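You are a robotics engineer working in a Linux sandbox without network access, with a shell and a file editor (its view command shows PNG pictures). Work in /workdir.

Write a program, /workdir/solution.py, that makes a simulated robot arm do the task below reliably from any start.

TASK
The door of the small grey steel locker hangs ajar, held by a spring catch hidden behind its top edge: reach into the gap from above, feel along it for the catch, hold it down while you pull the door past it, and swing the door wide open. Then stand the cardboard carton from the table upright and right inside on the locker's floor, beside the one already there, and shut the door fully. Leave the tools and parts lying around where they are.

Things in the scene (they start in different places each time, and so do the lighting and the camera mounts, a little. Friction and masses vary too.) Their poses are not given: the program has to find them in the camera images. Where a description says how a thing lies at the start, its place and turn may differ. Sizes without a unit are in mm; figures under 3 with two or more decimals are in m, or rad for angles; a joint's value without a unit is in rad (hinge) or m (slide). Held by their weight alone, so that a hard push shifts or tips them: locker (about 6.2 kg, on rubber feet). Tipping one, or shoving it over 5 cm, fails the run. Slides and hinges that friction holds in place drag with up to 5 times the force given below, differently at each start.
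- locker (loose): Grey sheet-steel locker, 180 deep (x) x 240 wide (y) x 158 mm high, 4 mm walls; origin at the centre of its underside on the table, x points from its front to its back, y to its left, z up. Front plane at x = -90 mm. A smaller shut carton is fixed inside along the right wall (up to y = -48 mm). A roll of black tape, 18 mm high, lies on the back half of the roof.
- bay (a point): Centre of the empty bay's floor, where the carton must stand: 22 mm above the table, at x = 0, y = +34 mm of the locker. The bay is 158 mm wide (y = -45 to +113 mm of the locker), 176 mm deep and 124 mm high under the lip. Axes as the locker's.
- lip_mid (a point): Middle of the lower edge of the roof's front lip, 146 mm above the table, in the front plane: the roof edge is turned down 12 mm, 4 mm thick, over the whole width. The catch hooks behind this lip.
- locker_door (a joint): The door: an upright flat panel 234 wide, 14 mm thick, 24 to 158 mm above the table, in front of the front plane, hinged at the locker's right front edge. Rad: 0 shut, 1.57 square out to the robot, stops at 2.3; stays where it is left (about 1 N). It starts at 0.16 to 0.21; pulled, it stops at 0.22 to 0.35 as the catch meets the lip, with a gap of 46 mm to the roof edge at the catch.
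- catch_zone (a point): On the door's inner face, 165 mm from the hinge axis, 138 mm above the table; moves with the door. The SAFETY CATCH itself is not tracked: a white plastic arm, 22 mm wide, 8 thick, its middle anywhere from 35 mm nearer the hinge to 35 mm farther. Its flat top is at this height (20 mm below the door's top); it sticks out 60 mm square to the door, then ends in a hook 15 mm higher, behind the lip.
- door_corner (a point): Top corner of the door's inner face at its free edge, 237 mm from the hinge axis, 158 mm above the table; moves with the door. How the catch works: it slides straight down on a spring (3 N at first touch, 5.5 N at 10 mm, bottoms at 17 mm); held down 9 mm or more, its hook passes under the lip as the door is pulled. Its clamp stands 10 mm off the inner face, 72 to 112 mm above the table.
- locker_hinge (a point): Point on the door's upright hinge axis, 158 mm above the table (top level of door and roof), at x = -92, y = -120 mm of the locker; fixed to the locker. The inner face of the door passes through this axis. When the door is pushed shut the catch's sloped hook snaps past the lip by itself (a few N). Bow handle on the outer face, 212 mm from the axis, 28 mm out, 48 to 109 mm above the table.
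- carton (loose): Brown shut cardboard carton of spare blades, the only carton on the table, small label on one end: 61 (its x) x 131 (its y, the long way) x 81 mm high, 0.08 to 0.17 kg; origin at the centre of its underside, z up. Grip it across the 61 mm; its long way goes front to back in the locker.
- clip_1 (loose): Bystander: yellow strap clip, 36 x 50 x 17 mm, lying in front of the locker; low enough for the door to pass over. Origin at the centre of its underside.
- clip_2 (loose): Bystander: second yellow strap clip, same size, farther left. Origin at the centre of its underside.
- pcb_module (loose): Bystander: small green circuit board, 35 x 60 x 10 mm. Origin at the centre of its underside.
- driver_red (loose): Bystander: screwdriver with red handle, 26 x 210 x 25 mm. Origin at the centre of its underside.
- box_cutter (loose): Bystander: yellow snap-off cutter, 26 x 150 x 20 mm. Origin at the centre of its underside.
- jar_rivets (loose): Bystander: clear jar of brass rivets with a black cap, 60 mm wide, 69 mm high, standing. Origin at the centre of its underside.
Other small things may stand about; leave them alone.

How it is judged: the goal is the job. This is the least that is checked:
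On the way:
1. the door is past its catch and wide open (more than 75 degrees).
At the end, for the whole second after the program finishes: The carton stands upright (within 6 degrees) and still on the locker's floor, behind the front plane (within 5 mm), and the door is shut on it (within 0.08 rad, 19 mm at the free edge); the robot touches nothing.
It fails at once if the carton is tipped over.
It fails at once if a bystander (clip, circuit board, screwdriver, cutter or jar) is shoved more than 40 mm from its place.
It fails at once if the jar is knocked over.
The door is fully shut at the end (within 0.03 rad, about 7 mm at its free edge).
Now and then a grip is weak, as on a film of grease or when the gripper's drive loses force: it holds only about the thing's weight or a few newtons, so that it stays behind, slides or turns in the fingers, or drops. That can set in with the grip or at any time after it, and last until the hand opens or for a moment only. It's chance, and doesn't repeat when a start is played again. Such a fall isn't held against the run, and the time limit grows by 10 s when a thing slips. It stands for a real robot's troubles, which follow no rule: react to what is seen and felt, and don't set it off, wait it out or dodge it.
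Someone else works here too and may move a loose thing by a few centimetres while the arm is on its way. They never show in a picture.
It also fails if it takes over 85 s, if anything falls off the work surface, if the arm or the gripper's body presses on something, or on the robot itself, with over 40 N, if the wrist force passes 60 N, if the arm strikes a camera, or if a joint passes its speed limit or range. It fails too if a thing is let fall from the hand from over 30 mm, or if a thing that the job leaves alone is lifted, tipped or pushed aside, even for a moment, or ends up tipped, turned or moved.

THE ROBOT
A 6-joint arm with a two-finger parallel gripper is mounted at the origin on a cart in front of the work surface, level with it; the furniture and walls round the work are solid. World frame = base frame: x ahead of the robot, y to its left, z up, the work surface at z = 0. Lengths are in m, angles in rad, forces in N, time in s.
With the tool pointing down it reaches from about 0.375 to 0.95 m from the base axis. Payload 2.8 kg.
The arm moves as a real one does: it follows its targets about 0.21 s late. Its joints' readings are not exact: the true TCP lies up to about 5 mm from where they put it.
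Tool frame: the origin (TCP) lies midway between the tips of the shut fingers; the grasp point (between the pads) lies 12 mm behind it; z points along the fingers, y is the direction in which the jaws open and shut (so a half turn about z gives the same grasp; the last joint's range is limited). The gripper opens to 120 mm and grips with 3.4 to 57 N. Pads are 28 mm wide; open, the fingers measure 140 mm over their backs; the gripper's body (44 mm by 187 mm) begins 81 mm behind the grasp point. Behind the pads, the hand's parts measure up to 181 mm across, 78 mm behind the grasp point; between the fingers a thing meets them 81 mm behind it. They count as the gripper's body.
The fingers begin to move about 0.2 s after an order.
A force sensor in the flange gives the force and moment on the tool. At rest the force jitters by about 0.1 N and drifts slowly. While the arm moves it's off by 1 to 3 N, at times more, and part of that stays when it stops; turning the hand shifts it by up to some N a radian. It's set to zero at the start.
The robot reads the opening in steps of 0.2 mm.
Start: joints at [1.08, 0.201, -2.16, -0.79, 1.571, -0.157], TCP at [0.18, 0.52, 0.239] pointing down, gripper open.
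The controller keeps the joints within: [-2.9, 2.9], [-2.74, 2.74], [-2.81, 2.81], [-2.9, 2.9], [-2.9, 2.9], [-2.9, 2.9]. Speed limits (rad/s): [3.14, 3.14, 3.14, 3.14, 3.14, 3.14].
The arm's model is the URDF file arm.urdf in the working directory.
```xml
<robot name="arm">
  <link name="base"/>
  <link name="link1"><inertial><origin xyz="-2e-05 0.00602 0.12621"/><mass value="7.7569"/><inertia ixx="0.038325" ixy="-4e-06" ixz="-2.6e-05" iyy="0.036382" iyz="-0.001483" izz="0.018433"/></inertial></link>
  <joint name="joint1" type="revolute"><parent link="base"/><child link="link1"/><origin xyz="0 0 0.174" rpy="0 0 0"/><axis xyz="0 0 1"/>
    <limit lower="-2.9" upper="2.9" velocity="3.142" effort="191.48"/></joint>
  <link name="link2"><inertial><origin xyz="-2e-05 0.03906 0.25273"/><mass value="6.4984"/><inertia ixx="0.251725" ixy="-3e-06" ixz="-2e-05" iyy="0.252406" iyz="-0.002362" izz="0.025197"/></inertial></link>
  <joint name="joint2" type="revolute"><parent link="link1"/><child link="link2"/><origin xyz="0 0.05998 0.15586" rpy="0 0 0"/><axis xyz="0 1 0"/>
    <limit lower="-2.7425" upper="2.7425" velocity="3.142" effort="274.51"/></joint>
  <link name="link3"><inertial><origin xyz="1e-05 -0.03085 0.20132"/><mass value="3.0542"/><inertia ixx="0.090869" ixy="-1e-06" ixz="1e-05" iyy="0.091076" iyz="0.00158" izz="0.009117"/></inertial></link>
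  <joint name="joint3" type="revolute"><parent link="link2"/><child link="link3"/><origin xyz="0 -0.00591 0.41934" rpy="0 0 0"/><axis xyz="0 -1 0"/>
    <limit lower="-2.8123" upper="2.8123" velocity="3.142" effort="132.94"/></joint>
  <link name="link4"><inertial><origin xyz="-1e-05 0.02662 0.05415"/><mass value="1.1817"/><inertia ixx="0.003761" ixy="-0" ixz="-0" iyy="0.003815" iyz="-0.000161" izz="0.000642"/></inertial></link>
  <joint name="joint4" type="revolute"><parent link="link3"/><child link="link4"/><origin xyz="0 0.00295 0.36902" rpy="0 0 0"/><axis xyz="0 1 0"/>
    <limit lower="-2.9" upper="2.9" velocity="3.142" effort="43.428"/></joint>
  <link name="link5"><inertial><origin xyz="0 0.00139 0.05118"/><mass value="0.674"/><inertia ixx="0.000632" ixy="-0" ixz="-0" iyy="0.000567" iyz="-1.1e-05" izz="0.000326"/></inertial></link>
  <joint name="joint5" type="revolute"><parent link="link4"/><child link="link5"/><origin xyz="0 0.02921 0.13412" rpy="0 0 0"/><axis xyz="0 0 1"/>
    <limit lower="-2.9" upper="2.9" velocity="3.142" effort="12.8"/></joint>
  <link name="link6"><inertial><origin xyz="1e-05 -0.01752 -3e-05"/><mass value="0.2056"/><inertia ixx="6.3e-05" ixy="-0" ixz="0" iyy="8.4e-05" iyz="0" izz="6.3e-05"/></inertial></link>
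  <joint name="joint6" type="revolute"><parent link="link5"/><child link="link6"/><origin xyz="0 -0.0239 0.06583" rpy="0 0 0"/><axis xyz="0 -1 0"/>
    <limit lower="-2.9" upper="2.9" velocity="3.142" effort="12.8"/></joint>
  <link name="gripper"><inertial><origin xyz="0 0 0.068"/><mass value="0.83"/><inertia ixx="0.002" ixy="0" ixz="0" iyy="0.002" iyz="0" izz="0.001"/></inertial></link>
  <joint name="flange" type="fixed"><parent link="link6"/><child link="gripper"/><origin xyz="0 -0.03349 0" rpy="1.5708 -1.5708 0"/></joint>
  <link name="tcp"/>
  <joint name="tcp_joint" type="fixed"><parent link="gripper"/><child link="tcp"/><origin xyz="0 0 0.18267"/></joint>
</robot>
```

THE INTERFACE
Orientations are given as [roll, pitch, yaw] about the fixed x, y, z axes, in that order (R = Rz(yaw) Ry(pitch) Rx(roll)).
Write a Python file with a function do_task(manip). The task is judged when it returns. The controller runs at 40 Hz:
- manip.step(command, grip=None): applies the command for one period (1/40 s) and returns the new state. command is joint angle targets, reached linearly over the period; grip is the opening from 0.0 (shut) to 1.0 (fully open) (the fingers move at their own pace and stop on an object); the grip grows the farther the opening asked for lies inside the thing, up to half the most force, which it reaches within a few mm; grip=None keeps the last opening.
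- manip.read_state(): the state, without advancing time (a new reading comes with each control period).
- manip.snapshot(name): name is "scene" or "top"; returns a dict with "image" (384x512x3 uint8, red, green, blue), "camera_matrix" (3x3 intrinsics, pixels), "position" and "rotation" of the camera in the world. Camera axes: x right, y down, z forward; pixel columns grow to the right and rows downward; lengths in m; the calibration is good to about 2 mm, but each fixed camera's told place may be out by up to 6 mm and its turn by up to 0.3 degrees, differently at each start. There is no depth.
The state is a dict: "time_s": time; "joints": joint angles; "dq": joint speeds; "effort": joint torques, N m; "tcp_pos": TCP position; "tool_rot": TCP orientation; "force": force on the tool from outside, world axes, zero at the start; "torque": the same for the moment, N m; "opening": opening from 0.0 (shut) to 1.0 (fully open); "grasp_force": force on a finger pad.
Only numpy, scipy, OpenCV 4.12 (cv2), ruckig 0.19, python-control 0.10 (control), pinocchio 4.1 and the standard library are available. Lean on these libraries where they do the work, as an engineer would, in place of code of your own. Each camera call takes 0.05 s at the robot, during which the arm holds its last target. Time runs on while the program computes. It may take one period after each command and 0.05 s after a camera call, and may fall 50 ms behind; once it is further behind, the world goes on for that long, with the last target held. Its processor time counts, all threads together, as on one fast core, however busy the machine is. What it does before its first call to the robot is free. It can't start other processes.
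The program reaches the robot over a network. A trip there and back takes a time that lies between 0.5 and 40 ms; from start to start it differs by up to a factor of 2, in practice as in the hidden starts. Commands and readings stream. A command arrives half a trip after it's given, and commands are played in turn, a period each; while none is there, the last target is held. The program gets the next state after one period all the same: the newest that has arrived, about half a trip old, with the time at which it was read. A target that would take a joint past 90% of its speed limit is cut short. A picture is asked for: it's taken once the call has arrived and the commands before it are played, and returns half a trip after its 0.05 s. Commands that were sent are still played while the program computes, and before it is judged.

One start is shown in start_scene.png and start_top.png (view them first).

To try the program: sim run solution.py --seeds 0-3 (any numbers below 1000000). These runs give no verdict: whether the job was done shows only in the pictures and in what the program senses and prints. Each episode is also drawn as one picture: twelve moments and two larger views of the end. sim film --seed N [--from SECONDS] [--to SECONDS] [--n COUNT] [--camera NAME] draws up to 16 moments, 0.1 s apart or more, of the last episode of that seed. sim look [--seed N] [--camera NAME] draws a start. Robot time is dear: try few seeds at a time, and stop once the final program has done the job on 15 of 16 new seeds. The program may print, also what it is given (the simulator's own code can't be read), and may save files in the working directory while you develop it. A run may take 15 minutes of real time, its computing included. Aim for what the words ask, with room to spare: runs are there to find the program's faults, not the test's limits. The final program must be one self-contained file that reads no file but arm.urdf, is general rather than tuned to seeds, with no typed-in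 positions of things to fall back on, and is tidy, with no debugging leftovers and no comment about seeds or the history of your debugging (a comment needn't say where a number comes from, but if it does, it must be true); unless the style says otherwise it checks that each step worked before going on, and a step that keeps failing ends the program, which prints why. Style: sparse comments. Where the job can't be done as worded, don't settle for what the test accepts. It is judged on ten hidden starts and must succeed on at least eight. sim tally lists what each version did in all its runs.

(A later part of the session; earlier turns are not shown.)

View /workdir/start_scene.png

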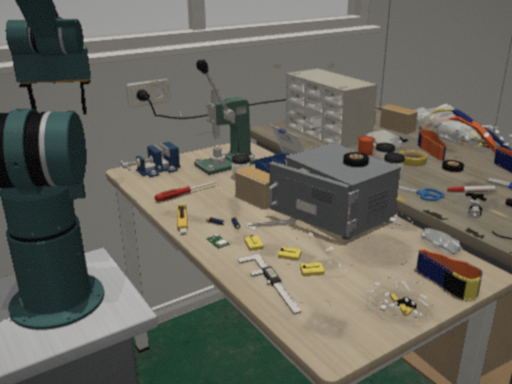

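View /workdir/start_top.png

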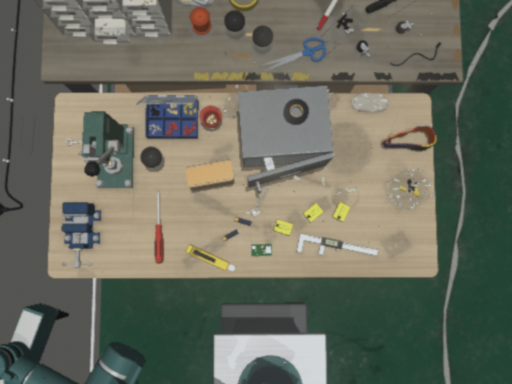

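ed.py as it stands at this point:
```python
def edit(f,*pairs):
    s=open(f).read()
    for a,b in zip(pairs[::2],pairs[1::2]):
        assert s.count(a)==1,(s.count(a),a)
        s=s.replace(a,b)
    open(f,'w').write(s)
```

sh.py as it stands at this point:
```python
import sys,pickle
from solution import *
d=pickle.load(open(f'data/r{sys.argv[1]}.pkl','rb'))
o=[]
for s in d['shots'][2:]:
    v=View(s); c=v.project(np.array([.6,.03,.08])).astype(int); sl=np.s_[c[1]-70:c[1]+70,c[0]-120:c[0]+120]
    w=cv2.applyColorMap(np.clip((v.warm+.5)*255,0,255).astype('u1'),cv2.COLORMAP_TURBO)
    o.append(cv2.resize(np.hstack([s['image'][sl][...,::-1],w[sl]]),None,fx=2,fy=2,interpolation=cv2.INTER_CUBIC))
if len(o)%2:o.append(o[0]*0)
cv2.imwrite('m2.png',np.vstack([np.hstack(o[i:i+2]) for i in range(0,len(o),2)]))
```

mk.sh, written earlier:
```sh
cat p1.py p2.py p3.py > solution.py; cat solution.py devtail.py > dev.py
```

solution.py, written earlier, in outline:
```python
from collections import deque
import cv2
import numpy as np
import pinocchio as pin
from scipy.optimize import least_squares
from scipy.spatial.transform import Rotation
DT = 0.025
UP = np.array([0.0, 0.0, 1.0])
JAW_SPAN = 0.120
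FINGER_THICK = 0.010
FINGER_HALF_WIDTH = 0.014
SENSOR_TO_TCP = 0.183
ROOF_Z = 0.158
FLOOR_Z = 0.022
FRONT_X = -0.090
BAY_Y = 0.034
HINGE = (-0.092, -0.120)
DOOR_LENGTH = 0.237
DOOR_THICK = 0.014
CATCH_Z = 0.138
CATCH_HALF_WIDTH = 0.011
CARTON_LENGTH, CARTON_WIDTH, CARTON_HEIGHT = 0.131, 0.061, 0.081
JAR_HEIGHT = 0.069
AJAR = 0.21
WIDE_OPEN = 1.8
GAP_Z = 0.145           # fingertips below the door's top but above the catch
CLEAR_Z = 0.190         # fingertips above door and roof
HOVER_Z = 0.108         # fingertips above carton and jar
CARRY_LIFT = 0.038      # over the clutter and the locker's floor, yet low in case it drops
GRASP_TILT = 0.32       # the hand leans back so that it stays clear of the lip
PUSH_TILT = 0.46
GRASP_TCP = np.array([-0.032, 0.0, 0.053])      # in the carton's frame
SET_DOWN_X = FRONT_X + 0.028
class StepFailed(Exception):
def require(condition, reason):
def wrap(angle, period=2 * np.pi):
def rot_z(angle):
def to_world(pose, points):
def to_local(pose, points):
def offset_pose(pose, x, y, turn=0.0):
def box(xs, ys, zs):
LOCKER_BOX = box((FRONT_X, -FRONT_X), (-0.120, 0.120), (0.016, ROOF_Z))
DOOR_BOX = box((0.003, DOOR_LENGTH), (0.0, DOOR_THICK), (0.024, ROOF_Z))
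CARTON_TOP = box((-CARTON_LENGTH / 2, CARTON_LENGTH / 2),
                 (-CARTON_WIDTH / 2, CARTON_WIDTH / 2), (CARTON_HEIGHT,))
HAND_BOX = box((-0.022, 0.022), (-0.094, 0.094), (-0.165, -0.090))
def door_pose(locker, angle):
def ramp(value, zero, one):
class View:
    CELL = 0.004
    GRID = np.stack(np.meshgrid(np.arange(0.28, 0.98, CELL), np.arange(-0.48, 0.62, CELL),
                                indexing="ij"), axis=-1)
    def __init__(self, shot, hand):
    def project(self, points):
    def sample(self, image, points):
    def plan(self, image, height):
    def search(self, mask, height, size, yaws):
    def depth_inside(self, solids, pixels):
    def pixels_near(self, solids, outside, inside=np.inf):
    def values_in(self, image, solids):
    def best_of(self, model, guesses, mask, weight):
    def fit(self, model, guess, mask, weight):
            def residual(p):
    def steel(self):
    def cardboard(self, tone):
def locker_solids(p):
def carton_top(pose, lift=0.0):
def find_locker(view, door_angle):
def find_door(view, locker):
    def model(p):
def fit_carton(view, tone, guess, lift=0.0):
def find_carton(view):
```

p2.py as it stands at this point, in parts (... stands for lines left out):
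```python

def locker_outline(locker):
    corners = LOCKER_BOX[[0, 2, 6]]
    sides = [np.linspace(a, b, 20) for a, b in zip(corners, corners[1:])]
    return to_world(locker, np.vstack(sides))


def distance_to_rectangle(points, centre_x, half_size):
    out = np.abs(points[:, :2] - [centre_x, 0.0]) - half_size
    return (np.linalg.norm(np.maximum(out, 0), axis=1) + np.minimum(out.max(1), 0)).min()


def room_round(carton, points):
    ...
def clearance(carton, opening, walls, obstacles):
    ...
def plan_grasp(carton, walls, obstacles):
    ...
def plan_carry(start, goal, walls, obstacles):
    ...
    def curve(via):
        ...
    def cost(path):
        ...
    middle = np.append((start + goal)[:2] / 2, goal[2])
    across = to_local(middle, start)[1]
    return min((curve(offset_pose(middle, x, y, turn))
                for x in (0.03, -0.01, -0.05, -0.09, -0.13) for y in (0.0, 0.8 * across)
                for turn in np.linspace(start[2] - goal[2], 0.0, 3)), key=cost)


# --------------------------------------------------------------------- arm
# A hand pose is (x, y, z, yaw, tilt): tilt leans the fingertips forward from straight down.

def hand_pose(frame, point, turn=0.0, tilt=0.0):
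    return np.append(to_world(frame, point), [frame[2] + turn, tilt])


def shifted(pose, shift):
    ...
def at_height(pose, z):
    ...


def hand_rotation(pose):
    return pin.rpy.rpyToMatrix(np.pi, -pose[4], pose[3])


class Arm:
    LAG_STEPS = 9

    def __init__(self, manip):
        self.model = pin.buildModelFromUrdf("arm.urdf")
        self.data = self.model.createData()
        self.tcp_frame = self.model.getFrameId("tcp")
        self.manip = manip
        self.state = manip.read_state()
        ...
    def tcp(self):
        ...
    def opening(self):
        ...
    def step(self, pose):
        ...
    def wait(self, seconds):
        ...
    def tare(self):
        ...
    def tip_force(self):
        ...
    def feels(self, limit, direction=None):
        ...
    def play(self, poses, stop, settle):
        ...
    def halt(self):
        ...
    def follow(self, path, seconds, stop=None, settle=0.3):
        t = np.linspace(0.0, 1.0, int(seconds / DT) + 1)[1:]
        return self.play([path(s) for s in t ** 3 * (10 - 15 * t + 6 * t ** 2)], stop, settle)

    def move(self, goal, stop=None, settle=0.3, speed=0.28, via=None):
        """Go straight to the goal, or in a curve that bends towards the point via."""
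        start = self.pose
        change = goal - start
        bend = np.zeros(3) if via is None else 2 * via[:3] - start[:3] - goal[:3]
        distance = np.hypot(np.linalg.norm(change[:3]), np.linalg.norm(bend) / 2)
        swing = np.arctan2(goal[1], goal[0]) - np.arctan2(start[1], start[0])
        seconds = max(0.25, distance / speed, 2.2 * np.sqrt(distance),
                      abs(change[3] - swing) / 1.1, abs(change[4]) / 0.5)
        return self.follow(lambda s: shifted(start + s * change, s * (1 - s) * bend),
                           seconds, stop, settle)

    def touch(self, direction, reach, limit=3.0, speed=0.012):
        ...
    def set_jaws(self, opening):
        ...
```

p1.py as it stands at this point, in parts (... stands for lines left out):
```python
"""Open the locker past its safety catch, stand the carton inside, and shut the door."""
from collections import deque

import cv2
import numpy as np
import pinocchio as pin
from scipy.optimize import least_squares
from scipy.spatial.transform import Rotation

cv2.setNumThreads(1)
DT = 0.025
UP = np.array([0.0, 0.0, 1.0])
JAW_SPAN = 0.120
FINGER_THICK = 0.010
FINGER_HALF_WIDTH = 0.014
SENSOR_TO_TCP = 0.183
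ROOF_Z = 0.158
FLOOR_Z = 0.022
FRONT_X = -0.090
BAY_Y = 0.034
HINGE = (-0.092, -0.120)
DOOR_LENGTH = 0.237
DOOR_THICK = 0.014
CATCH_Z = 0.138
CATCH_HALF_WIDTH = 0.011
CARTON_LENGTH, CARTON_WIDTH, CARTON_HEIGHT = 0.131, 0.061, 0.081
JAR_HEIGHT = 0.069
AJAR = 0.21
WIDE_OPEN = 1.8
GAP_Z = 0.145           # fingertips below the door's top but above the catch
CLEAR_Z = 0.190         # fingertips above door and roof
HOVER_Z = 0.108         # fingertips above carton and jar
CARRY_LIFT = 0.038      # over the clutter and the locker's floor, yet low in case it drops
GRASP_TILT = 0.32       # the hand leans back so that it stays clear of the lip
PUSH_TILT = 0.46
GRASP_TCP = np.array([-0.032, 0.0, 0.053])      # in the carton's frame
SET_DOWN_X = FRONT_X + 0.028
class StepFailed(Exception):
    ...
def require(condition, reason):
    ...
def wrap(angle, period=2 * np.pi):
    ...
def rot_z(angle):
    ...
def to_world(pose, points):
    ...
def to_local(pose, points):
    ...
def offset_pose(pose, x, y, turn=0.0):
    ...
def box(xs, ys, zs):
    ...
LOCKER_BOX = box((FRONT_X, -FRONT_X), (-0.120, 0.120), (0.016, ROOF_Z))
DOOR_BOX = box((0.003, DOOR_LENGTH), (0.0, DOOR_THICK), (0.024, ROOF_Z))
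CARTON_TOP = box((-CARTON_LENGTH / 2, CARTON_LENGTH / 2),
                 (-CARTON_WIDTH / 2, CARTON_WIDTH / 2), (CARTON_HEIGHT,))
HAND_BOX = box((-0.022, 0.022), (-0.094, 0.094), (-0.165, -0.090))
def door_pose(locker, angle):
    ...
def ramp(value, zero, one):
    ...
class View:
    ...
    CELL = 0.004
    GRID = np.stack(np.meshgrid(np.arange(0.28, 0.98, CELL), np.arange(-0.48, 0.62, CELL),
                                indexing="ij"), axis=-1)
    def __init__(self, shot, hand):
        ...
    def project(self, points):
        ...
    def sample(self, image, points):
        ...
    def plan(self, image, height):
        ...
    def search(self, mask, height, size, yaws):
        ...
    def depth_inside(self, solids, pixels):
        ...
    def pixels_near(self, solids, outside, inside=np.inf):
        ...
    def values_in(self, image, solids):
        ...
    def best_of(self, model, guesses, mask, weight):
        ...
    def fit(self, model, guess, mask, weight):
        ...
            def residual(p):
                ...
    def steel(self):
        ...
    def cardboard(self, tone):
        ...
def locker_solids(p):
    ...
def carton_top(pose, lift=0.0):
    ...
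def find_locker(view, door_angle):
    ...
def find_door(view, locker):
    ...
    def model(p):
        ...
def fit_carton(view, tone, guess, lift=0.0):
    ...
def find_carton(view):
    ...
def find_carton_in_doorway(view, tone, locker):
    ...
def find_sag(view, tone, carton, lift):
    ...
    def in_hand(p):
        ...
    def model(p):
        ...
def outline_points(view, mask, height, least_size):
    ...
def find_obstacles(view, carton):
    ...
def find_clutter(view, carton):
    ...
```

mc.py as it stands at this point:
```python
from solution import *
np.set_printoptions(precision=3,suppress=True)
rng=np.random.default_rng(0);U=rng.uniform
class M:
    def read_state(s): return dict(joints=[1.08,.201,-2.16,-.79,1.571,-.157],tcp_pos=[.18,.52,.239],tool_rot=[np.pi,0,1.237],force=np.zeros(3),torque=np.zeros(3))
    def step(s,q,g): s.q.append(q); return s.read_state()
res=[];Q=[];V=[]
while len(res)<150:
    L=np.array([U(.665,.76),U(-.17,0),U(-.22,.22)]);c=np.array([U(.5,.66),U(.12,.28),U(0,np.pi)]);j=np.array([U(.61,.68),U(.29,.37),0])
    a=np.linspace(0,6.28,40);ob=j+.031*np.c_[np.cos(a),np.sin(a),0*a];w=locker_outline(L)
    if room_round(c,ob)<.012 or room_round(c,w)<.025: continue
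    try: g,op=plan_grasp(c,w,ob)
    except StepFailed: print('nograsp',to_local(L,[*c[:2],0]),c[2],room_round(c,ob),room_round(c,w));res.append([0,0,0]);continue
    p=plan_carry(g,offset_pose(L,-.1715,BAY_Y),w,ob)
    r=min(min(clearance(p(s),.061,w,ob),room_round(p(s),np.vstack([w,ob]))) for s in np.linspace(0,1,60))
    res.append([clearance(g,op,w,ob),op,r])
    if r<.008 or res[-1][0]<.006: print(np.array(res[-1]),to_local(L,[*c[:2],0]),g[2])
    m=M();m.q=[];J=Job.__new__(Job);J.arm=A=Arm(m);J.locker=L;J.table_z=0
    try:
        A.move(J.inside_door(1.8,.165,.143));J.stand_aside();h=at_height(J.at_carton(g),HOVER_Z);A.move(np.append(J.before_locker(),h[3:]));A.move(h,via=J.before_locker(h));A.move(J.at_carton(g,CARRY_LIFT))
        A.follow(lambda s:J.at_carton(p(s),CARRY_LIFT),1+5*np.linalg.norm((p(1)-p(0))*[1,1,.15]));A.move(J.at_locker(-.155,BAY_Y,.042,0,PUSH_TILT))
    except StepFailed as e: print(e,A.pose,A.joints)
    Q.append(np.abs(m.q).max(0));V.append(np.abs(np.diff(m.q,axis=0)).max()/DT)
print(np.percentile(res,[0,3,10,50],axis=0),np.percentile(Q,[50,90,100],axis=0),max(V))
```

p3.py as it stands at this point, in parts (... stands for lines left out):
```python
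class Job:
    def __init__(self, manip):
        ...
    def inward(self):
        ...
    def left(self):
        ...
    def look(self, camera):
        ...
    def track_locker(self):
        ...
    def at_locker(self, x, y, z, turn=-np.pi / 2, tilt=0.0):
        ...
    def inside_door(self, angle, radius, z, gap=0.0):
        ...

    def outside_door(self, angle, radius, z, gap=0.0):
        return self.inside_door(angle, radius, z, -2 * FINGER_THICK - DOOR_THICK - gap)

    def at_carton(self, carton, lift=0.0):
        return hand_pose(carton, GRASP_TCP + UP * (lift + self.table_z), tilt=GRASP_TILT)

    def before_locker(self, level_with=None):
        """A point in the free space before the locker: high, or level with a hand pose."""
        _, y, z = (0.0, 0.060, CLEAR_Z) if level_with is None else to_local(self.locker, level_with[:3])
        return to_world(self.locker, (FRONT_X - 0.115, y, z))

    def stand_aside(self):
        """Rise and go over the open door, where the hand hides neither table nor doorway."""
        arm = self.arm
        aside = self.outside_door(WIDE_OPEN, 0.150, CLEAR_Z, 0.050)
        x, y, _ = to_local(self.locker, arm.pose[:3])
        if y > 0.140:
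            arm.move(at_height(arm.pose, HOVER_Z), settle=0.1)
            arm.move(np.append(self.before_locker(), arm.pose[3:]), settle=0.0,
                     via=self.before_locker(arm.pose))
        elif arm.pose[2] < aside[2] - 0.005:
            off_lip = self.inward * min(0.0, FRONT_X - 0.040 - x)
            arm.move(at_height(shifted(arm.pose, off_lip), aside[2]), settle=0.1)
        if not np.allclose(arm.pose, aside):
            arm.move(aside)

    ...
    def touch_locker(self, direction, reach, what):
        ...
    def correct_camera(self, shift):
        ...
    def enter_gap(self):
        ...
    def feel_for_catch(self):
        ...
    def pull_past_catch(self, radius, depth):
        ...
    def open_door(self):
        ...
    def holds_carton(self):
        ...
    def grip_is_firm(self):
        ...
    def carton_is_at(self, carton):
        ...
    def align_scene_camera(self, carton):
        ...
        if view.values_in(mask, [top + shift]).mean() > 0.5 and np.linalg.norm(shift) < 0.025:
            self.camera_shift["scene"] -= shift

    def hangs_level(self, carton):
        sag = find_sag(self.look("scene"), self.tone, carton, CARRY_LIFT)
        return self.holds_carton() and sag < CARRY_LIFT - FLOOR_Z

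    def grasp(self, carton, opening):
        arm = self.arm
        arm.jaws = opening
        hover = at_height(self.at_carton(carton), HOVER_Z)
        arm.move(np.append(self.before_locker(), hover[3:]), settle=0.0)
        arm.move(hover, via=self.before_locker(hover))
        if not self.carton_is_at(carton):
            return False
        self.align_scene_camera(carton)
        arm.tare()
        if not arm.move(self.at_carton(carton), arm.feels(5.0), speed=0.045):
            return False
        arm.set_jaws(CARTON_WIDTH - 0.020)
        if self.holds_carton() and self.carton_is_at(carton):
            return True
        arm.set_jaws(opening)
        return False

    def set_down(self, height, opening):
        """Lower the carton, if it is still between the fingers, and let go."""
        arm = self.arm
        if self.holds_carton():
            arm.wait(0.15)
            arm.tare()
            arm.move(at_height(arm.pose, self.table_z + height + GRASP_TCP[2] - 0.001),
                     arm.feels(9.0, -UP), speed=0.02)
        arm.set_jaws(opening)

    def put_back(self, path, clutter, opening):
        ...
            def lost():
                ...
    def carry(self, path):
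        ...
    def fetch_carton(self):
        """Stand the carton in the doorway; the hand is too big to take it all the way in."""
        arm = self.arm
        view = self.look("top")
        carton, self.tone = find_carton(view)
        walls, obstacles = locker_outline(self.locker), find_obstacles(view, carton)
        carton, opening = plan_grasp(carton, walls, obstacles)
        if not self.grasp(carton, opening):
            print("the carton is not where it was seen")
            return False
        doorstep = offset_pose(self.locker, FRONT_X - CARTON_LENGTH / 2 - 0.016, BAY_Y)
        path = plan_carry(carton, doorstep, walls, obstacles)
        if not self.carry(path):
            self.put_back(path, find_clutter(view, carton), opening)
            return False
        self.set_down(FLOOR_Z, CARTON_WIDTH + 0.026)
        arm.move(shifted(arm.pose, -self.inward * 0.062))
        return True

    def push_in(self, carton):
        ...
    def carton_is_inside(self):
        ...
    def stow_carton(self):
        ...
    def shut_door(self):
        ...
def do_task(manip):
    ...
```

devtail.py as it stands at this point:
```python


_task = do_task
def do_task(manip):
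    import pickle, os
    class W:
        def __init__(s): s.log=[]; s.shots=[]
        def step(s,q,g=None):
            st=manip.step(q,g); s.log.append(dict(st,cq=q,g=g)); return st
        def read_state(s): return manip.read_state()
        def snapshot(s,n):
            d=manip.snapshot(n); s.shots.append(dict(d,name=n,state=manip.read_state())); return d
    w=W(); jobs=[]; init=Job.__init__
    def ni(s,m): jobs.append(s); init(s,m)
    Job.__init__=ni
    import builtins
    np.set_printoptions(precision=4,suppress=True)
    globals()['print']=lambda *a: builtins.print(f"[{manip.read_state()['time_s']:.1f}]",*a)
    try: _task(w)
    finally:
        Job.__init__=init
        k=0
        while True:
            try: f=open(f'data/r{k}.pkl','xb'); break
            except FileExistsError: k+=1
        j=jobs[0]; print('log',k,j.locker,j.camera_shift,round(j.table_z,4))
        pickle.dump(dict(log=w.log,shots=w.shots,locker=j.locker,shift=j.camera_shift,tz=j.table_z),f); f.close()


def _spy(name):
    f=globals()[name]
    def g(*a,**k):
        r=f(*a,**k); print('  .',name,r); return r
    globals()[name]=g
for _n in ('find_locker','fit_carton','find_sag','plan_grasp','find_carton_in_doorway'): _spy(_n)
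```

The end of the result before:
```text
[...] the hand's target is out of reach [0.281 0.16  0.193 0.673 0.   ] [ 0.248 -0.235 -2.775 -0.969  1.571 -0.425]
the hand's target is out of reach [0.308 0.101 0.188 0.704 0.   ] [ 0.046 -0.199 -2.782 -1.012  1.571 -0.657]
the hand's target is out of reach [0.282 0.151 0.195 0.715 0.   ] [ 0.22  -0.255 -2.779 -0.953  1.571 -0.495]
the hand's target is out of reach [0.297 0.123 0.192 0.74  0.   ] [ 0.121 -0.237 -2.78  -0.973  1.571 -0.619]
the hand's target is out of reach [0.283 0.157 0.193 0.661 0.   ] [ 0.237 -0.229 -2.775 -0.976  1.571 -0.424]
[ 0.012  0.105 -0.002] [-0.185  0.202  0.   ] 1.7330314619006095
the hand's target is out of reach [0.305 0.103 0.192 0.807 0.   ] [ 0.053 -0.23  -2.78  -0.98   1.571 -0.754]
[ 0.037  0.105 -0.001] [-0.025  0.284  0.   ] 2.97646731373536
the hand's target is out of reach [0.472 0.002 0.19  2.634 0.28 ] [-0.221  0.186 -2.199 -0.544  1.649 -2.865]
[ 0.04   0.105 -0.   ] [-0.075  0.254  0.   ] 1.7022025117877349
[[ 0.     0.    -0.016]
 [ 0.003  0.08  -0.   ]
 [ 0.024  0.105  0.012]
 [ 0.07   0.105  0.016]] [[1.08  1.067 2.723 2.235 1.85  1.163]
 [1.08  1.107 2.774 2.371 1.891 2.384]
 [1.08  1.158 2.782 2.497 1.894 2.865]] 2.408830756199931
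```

```bash
cd /workdir; python3 - <<'E'
from ed import edit
s=open('p2.py').read()
i=s.index('def distance_to_rectangle');j=s.index('# --------------------------------------------------------------------- arm')
s=s[:i]+'''def distance_to_rectangle(poses, points, centre_x, half_x, half_y):
    """Least signed distance from the points to a rectangle, for one pose or an array of them."""
    poses = np.asarray(poses)[..., None, :]
    dx, dy = points[:, 0] - poses[..., 0], points[:, 1] - poses[..., 1]
    c, s = np.cos(poses[..., 2]), np.sin(poses[..., 2])
    x, y = np.abs(c * dx + s * dy - centre_x) - half_x, np.abs(c * dy - s * dx) - half_y
    return np.maximum(x, y).min(axis=-1)


def carton_room(carton, points):
    return distance_to_rectangle(carton, points, 0.0, CARTON_LENGTH / 2, CARTON_WIDTH / 2)


def finger_room(carton, points, opening, x=GRASP_TCP[0]):
    return distance_to_rectangle(carton, points, x - 0.003, 0.018, opening / 2 + FINGER_THICK)


def body_room(carton, walls):
    return distance_to_rectangle(carton, walls, GRASP_TCP[0] - 0.033, 0.026, 0.094)


def choose_opening(carton, things, x=GRASP_TCP[0]):
    """The jaw opening that shares the free space between carton and neighbours, and that margin."""
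    openings = np.arange(0.105, 0.070, -0.005)
    rooms = [min(finger_room(carton, things, o, x), (o - CARTON_WIDTH) / 2) for o in openings]
    return openings[np.argmax(rooms)], max(rooms)


def plan_grasp(carton, walls, things):
    """The carton's pose, turned to face away from the end to grip, the opening and the margin."""
    # Facing left, the hand leans towards the locker rather than over the rest of the bench.
    favoured = np.arctan2(carton[1], carton[0]) + 0.4
    options = []
    for flip in (0.0, np.pi):
        turn = wrap(carton[2] + flip - favoured)
        pose = np.append(carton[:2], favoured + turn)
        opening, room = choose_opening(pose, things)
        room = min(room, body_room(pose, walls) - 0.003)
        if abs(turn) < 2.0:
            options.append((min(room, 0.014) - 0.004 * abs(turn), pose, opening, room))
    return max(options, key=lambda option: option[0])[1:]


def plan_shift(carton, walls, things, clutter):
    """The nearest pose to which a hemmed-in carton can be slid to leave room for the hand."""
    steps = np.arange(-0.12, 0.121, 0.015)
    for shift in sorted(box(steps, steps, (0.0,)), key=np.linalg.norm):
        way = np.linspace(carton, carton + shift, 7)[2:]
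        if (plan_grasp(way[-1], walls, things)[2] > 0.016
                and carton_room(way, np.vstack([things, clutter])).min() > 0.006
                and finger_room(way, things, CARTON_WIDTH, 0.0).min() > 0.006):
            return way[-1]
    raise StepFailed("there is no room for the hand round the carton")


def bezier(points, s):
    return np.stack([(1 - s) ** 3, 3 * s * (1 - s) ** 2, 3 * s ** 2 * (1 - s), s ** 3], -1) @ points


def plan_carry(start, goal, walls, things):
    """A short curve of carton poses that keeps clear of other things and of the robot's base."""
    turn = goal[2] - start[2]
    curves = np.array([
        (start, start + (x1, y1, early * turn), goal + (x2, y2, -late * turn), goal)
        for x1, y1, x2, y2, (early, late) in product(
            (0.02, -0.03, -0.10, -0.18), (-0.08, 0.0, 0.06), (0.0, -0.05, -0.11), (0.02, 0.13),
            ((0.0, 1.0), (0.0, 0.5), (0.33, 0.33), (0.9, 0.0)))])
    poses = bezier(curves, np.linspace(0.0, 1.0, 21))
    room = np.min([carton_room(poses, things), finger_room(poses, things, CARTON_WIDTH),
                   body_room(poses, walls), np.linalg.norm(poses[..., :2], axis=-1) - 0.44], axis=0)
    length = np.linalg.norm(np.diff(poses, axis=1) * [1, 1, 0.05], axis=-1).sum(axis=1)
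    best = curves[np.argmin(length + 0.2 * np.exp(-room / 0.008).sum(axis=1))]
    return lambda s: bezier(best, s)


'''+s[j:]
open('p2.py','w').write(s)
edit('p1.py','import deque\n','import deque\nfrom itertools import product\n')
edit('p2.py','''        t = np.linspace(0.0, 1.0, int(seconds / DT) + 1)[1:]
        return self.play([path(s) for s in t ** 3 * (10 - 15 * t + 6 * t ** 2)], stop, settle)
''','''        """Run smoothly along path(0..1), taking longer if the hand would turn too fast."""
        def sample(count):
            t = np.linspace(0.0, 1.0, count + 1)[1:]
            return [path(s) for s in t ** 3 * (10 - 15 * t + 6 * t ** 2)]

        x, y, _, yaw, _ = np.transpose(sample(20))
        seconds = max(seconds, 20 * np.abs(np.diff(yaw - np.arctan2(y, x))).max() / self.TURN_RATE)
        return self.play(sample(round(seconds / DT)), stop, settle)
''','''        swing = np.arctan2(goal[1], goal[0]) - np.arctan2(start[1], start[0])
''','','''2.2 * np.sqrt(distance),
                      abs(change[3] - swing) / 1.1, abs''','2.2 * np.sqrt(distance), abs','    LAG_STEPS = 9\n','    LAG_STEPS = 9\n    TURN_RATE = 2.0\n')
edit('p3.py','room_round','carton_room','''        walls, obstacles = locker_outline(self.locker), find_obstacles(view, carton)
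        carton, opening = plan_grasp(carton, walls, obstacles)
        if not self.grasp(carton, opening):
            print("the carton is not where it was seen")
''','''        walls = locker_outline(self.locker)
        things = np.vstack([walls, find_obstacles(view, carton)])
        carton, opening, room = plan_grasp(carton, walls, things)
        if room < 0.006:
            self.shift_carton(carton, plan_shift(carton, walls, things, find_clutter(view, carton)), things)
            return False
        if not self.grasp(carton, self.at_carton(carton), opening):
            print("the carton is not where it was seen")
''','doorstep, walls, obstacles','doorstep, walls, things',
'def grasp(self, carton, opening)','def grasp(self, carton, hand, opening)','at_height(self.at_carton(carton), HOVER_Z)','at_height(hand, HOVER_Z)',
'arm.move(np.append(self.before_locker(), hover[3:]), settle=0.0)','arm.move(self.before_locker(hover), settle=0.0)',
'arm.move(hover, via=self.before_locker(hover))','arm.move(hover, via=self.before_locker(hover, level=True))',
'''arm.move(np.append(self.before_locker(), arm.pose[3:]), settle=0.0,
                     via=self.before_locker(arm.pose))''','''arm.move(self.before_locker(arm.pose), via=self.before_locker(arm.pose, level=True), settle=0.0)''',
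'''    def before_locker(self, level_with=None):
        """A point in the free space before the locker: high, or level with a hand pose."""
        _, y, z = (0.0, 0.060, CLEAR_Z) if level_with is None else to_local(self.locker, level_with[:3])
        return to_world(self.locker, (FRONT_X - 0.115, y, z))
''','''    def before_locker(self, hand, level=False):
        """A way point in the free space before the locker: high up, or level with the hand pose."""
        _, y, z = to_local(self.locker, hand[:3]) if level else (0.0, 0.060, CLEAR_Z)
        return np.append(to_world(self.locker, (FRONT_X - 0.115, y, z)), [min(hand[3], 2.2), hand[4]])
''','if not arm.move(self.at_carton(carton), arm.feels(5.0)','if not arm.move(hand, arm.feels(5.0)',
'''    def set_down(''','''    def shift_carton(self, carton, goal, things):
        """Slide the carton by its top edge, which keeps the hand's body above the locker's roof."""
        print("sliding the carton into the clear")
        arm = self.arm
        pinch = UP * (self.table_z + CARTON_HEIGHT - 0.009)
        opening, room = choose_opening(carton, things, 0.0)
        require(room > 0.002, "there is no room for the fingers beside the carton")
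        if self.grasp(carton, hand_pose(carton, pinch), opening):
            arm.move(hand_pose(carton, pinch + UP * 0.005), settle=0.15)
            arm.move(hand_pose(goal, pinch + UP * 0.005), lambda: not self.grip_is_firm(), speed=0.05)
            if self.holds_carton():
                arm.move(shifted(arm.pose, -UP * 0.005), arm.feels(6.0, -UP))
            arm.set_jaws(opening)

    def set_down(''')
s=open('mc.py').read()
s=s.replace('room_round','carton_room')
i=s.index('    try: g,op');j=s.index('    if r<.008')
s=s[:i]+'''    th=np.vstack([w,ob]);g,op,room=plan_grasp(c,w,th)
    if room<.006:
        try: n=plan_shift(g,w,th,th);print('shift',n-g,choose_opening(g,th,0));g,op,room=plan_grasp(n,w,th)
        except StepFailed: print('nograsp');continue
    p=plan_carry(g,offset_pose(L,-.1715,BAY_Y),w,th);P=p(np.linspace(0,1,80))
    r=min(carton_room(P,th).min(),body_room(P,w).min(),finger_room(P,th,.061).min());res.append([room,op,r])
'''+s[j:]
s=s.replace("A.move(J.inside_door(1.8","A.move(J.at_locker(-.06,.155,.19),via=J.at_locker(-.3,.134,.24));m.q=[];A.move(J.inside_door(1.8").replace("np.append(J.before_locker(),h[3:])","J.before_locker(h)").replace("via=J.before_locker(h)","via=J.before_locker(h,True)")
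open('mc.py','w').write(s)
E
sh mk.sh; OMP_NUM_THREADS=1 python3 mc.py && sim run dev.py --seeds 1,8
```

```text
shift [0.   0.03 0.  ] (np.float64(0.105), np.float64(0.022))
shift [ 0.   -0.03  0.  ] (np.float64(0.07499999999999997), np.float64(0.0008535129990544163))
shift [-0.03   0.015  0.   ] (np.float64(0.105), np.float64(0.022))
shift [0.   0.03 0.  ] (np.float64(0.105), np.float64(0.022))
[0.011 0.105 0.004] [-0.185  0.202  0.   ] 1.7330314619006093
[[0.006 0.08  0.004]
 [0.009 0.105 0.01 ]
 [0.022 0.105 0.016]
 [0.022 0.105 0.016]] [[0.715 1.071 2.606 2.25  1.861 1.629]
 [0.803 1.119 2.687 2.409 1.891 2.351]
 [0.865 1.158 2.731 2.497 1.894 2.642]] 2.3106122647859717
seed 1: ran (72.63 s, 0.43 s of it while the program computed)
  peaks (forces smoothed over 0.04 s; joint_speed as a share of its limit): {'wrist_N': 22.43, 'joint_speed': 0.61}
  printed:
    [0.1]   . find_locker [ 0.6869 -0.0172  0.1846]
    [2.9]   . find_locker [ 0.6869 -0.0172  0.1849]
    [23.1] catch 133 mm from the hinge, pushing back with 3.6 N
    [30.0] door open at 104 degrees
    [30.1]   . fit_carton (array([0.5873, 0.1881, 0.7098]), np.float32(0.8706253))
    [30.1]   . plan_grasp (array([0.5873, 0.1881, 0.7098]), np.float64(0.105), np.float64(-0.01391374431887013))
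    [30.1]   . plan_grasp (array([0.5873, 0.1881, 0.7098]), np.float64(0.105), np.float64(-0.01391374431887013))
    [30.1]   . plan_grasp (array([0.5723, 0.1881, 0.7098]), np.float64(0.105), np.float64(-0.006849631065577286))
    [30.1]   . plan_grasp (array([0.5873, 0.1731, 0.7098]), np.float64(0.09499999999999999), np.float64(-0.023688856178209886))
    [30.1]   . plan_grasp (array([0.5873, 0.2031, 0.7098]), np.float64(0.105), np.float64(-0.004138632459530362))
    [30.1]   . plan_grasp (array([0.6023, 0.1881, 0.7098]), np.float64(0.105), np.float64(-0.016900344901083896))
    [30.1]   . plan_grasp (array([0.5723, 0.1731, 0.7098]), np.float64(0.09999999999999999), np.float64(-0.01822711708566954))
    [30.1]   . plan_grasp (array([0.5723, 0.2031, 0.7098]), np.float64(0.105), np.float64(0.0045278549545149675))
    [30.1]   . plan_grasp (array([0.6023, 0.1731, 0.7098]), np.float64(0.08999999999999998), np.float64(-0.02827783092117615))
    [30.1]   . plan_grasp (array([0.6023, 0.2031, 0.7098]), np.float64(0.105), np.float64(-0.00552285888099163))
    [30.1]   . plan_grasp (array([0.5573, 0.1881, 0.7098]), np.float64(0.105), np.float64(0.002925480793762497))
    [30.1]   . plan_grasp (array([0.5873, 0.1581, 0.7098]), np.float64(0.07999999999999997), np.float64(-0.027130961448767615))
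    [30.1]   . plan_grasp (array([0.5873, 0.2181, 0.7098]), np.float64(0.105), np.float64(0.006130229115267438))
    [30.1]   . plan_grasp (array([0.6173, 0.1881, 0.7098]), np.float64(0.09999999999999999), np.float64(-0.017175946877250627))
    [30.1]   . plan_grasp (array([0.5573, 0.1731, 0.7098]), np.float64(0.105), np.float64(-0.008452005226329756))
    [30.1]   . plan_grasp (array([0.5573, 0.2031, 0.7098]), np.float64(0.105), np.float64(0.014302966813854765))
    [30.1]   . plan_grasp (array([0.5723, 0.1581, 0.7098]), np.float64(0.08999999999999998), np.float64(-0.018675293235049736))
    [30.1]   . plan_grasp (array([0.5723, 0.2181, 0.7098]), np.float64(0.105), np.float64(0.015905340974607222))
    [30.1]   . plan_grasp (array([0.6023, 0.1581, 0.7098]), np.float64(0.07999999999999997), np.float64(-0.027716535579508483))
    [30.1]   . plan_grasp (array([0.6023, 0.2181, 0.7098]), np.float64(0.105), np.float64(0.005854627139100624))
    [30.1]   . plan_grasp (array([0.6173, 0.1731, 0.7098]), np.float64(0.08999999999999998), np.float64(-0.025524831347127533))
    [30.1]   . plan_grasp (array([0.6173, 0.2031, 0.7098]), np.float64(0.105), np.float64(-0.005974607628447982))
    [30.1]   . plan_grasp (array([0.5573, 0.1581, 0.7098]), np.float64(0.09999999999999999), np.float64(-0.008114066511047804))
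    [30.1]   . plan_grasp (array([0.5573, 0.2181, 0.7098]), np.float64(0.105), np.float64(0.022))
    [30.1] sliding the carton into the clear
    [32.8]   . fit_carton (array([0.5844, 0.1929, 0.6963]), np.float32(0.25378358))
    [34.6]   . fit_carton (array([0.5843, 0.193 , 0.7047]), np.float32(0.21983531))
    [40.6]   . fit_carton (array([ 0.674 , -0.0086,  0.1504]), np.float32(0.0))
    [40.6]   . find_carton_in_doorway None
    [40.7]   . fit_carton (array([0.5575, 0.218 , 0.717 ]), np.float32(0.8726058))
    [40.7]   . plan_grasp (array([0.5575, 0.218 , 0.717 ]), np.float64(0.105), np.float64(0.022))
    [43.3]   . fit_carton (array([0.5562, 0.2173, 0.7075]), np.float32(0.5988224))
    [45.6]   . fit_carton (array([0.5565, 0.2171, 0.7104]), np.float32(0.6495682))
    [46.8]   . find_sag 0.006000000000000005
    [49.5]   . find_sag 0.006000000000000005
    [49.6]   . find_locker [ 0.6893 -0.0265  0.1803]
    [53.7]   . fit_carton (array([ 0.6269, -0.0073,  0.2215]), np.float32(0.24668601))
    [53.7]   . find_carton_in_doorway [-0.058   0.0303  0.0369]
    [57.5] carton stands in the bay
    [59.9]   . fit_carton (array([0.6671, 0.0038, 0.1832]), np.float32(0.0))
    [59.9]   . find_carton_in_doorway None
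    [71.2] door at 0.007 rad by touch, -0.011 rad by sight
    [71.2] done
    [71.2] log 1 [ 0.6895 -0.0265  0.1846] {'top': array([ 0.0025, -0.0093,  0.    ]), 'scene': array([ 0.0008, -0.0027, -0.0041])} -0.002
seed 8: stopped at 95.01 s: out of time (95.01 s, 0.38 s of it while the program computed)
  peaks (forces smoothed over 0.04 s; joint_speed as a share of its limit): {'wrist_N': 22.25, 'joint_speed': 0.63}; upsets: ['carton was moved 16 mm at 29.9 s']
  printed:
    [0.1]   . find_locker [ 0.6571 -0.1392  0.1206]
    [3.1]   . find_locker [ 0.6567 -0.1375  0.1209]
    [20.2] catch 164 mm from the hinge, pushing back with 5.4 N
    [27.1] door open at 103 degrees
    [27.2]   . fit_carton (array([0.5411, 0.2316, 2.1507]), np.float32(0.9028062))
    [27.2]   . plan_grasp (array([ 0.5411,  0.2316, -0.9909]), np.float64(0.07999999999999997), np.float64(0.009499999999999988))
    [30.8]   . fit_carton (array([ 0.5511,  0.247 , -1.0308]), np.float32(0.81872606))
    [30.8] the carton is not where it was seen
    [34.8]   . fit_carton (array([ 0.6366, -0.1403,  0.1085]), np.float32(0.0))
    [34.8]   . find_carton_in_doorway None
    [34.9]   . fit_carton (array([0.5507, 0.2451, 2.1559]), np.float32(0.90161365))
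    [34.9]   . plan_grasp (array([ 0.5507,  0.2451, -0.9857]), np.float64(0.08499999999999998), np.float64(0.007352938293397036))
    [38.6]   . fit_carton (array([ 0.5488,  0.2456, -0.9579]), np.float32(0.8707632))
    [40.8]   . fit_carton (array([ 0.5533,  0.2482, -1.0259]), np.float32(0.81352645))
    [42.0]   . find_sag 0.005896875513560135
    [45.5]   . find_sag 0.042
    [45.5] the carton slipped or met something; putting it down
    [54.8]   . fit_carton (array([ 0.6575, -0.143 , -0.0157]), np.float32(0.00033443377))
    [54.8]   . find_carton_in_doorway None
    [54.9]   . fit_carton (array([0.5131, 0.1466, 2.8631]), np.float32(0.90759486))
    [54.9]   . plan_grasp (array([ 0.5131,  0.1466, -0.2784]), np.float64(0.105), np.float64(0.022))
    [57.7]   . fit_carton (array([ 0.5113,  0.1472, -0.2854]), np.float32(0.7210097))
    [60.1]   . fit_carton (array([ 0.5116,  0.1482, -0.2777]), np.float32(0.73507756))
    [61.2]   . find_sag 0.0
    [64.0]   . find_sag 0.042
    [64.0] the carton slipped or met something; putting it down
    [73.8]   . fit_carton (array([ 0.6594, -0.1439, -0.0064]), np.float32(0.0005532828))
    [73.8]   . find_carton_in_doorway None
    [74.0]   . fit_carton (array([0.5097, 0.1462, 2.9047]), np.float32(0.91039276))
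    [74.0]   . plan_grasp (array([ 0.5097,  0.1462, -0.2369]), np.float64(0.105), np.float64(0.022))
    [76.7]   . fit_carton (array([ 0.5077,  0.1466, -0.2391]), np.float32(0.7217041))
    [79.1]   . fit_carton (array([ 0.5083,  0.1478, -0.2356]), np.float32(0.7381888))
    [80.2]   . find_sag 0.0
    [83.0]   . find_sag 0.042
    [83.0] the carton slipped or met something; putting it down
    [92.4]   . fit_carton (array([ 0.6622, -0.1416, -0.0601]), np.float32(0.0020890317))
    [92.4]   . find_carton_in_doorway None
    [92.5]   . fit_carton (array([0.5105, 0.1486, 2.9156]), np.float32(0.90883553))
    [92.5]   . plan_grasp (array([ 0.5105,  0.1486, -0.226 ]), np.float64(0.105), np.float64(0.022))
seed 1 drawn, picture: /workdir/pics/film_5_1.png
seed 8 drawn, picture: /workdir/pics/film_5_8.png
2 run
```

```bash
cd /workdir; cat > sh.py <<'E'
import sys,pickle
from solution import *
o=[]
for a in sys.argv[1:]:
  k,t0,t1=a.split(':')
  d=pickle.load(open(f'data/r{k}.pkl','rb'))
  for i,s in enumerate(d['shots']):
    st=s['state']
    if not float(t0)<st['time_s']<float(t1): continue
    v=View(s,HAND_BOX@Rotation.from_euler('xyz',st['tool_rot']).as_matrix().T+st['tcp_pos']); c=v.project(np.array([.58,.03,.08])).astype(int); sl=np.s_[c[1]-70:c[1]+70,c[0]-120:c[0]+120]
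    w=cv2.applyColorMap(np.clip((v.warm+.5)*255,0,255).astype('u1'),cv2.COLORMAP_TURBO)
    o.append(cv2.resize(np.hstack([s['image'][sl][...,::-1],w[sl]]),None,fx=2,fy=2,interpolation=cv2.INTER_CUBIC)); cv2.putText(o[-1],f"{k}/{i} {st['time_s']:.1f}",(5,20),0,.6,(0,255,255),2)
if len(o)%2:o.append(o[0]*0)
cv2.imwrite('m2.png',np.vstack([np.hstack(o[i:i+2]) for i in range(0,len(o),2)]))
E
ls -la data; python3 sh.py 1:43:72; sim film --seed 8 --from 40 --to 51 --n 12
```

View /workdir/m2.png

```text
total 31476
drwxr-xr-x 2 agent agent     4096 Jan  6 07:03 .
drwxr-xr-x 7 agent agent     4096 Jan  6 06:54 ..
-rw-r--r-- 1 agent agent  4092603 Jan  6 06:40 e1.pkl
-rw-r--r-- 1 agent agent 10527545 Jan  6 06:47 r0.pkl
-rw-r--r-- 1 agent agent 12873334 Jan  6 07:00 r1.pkl
-rw-r--r-- 1 agent agent        0 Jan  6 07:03 r2.pkl
-rw-r--r-- 1 agent agent  4720252 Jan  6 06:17 s0.pkl
picture: /workdir/pics/part_0_8.png
```

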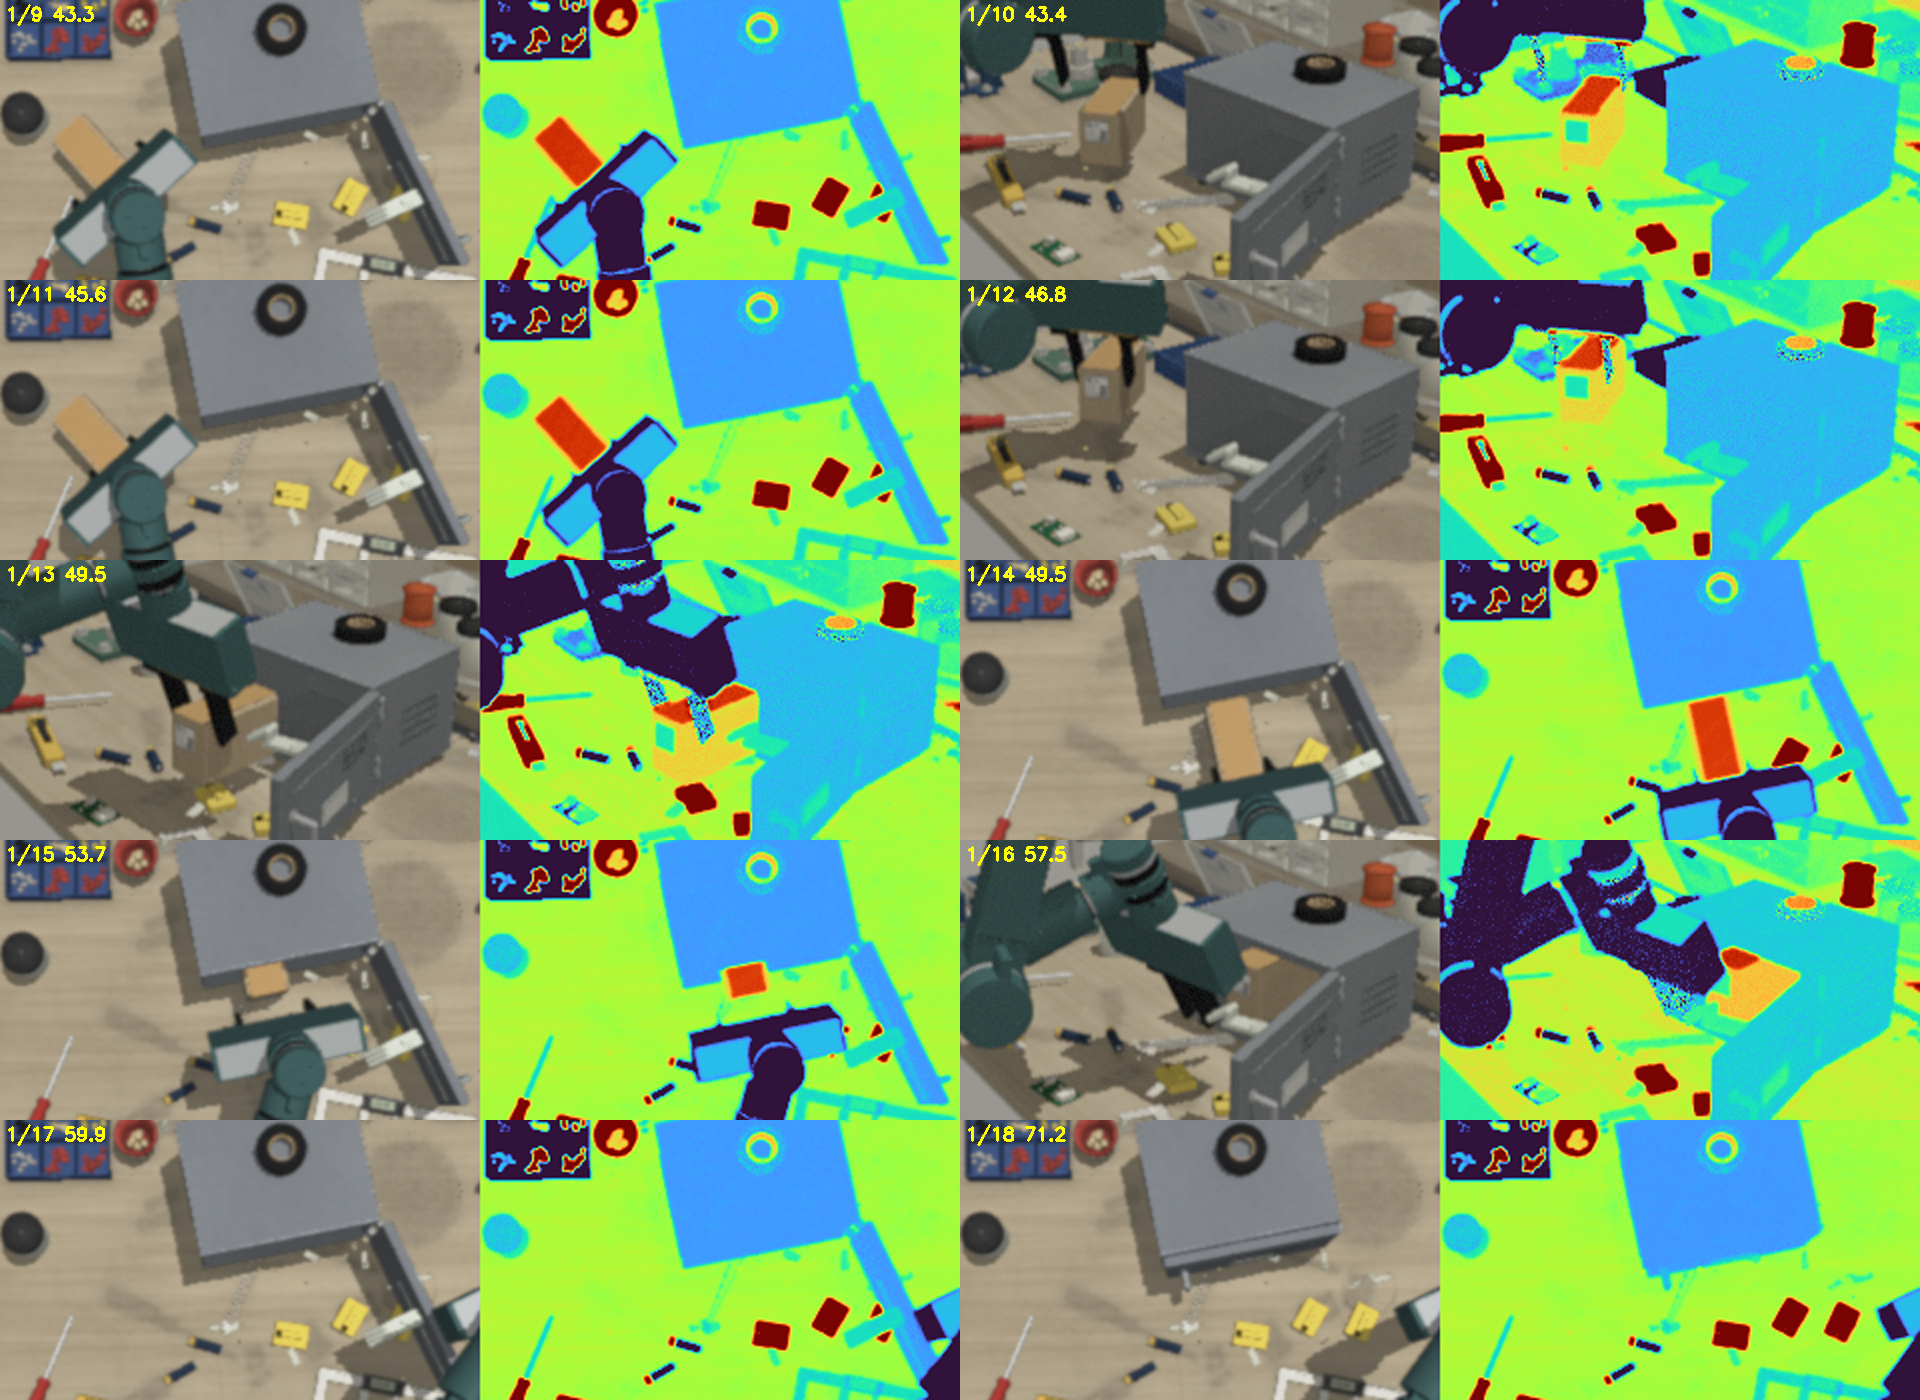

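View /workdir/pics/part_0_8.png

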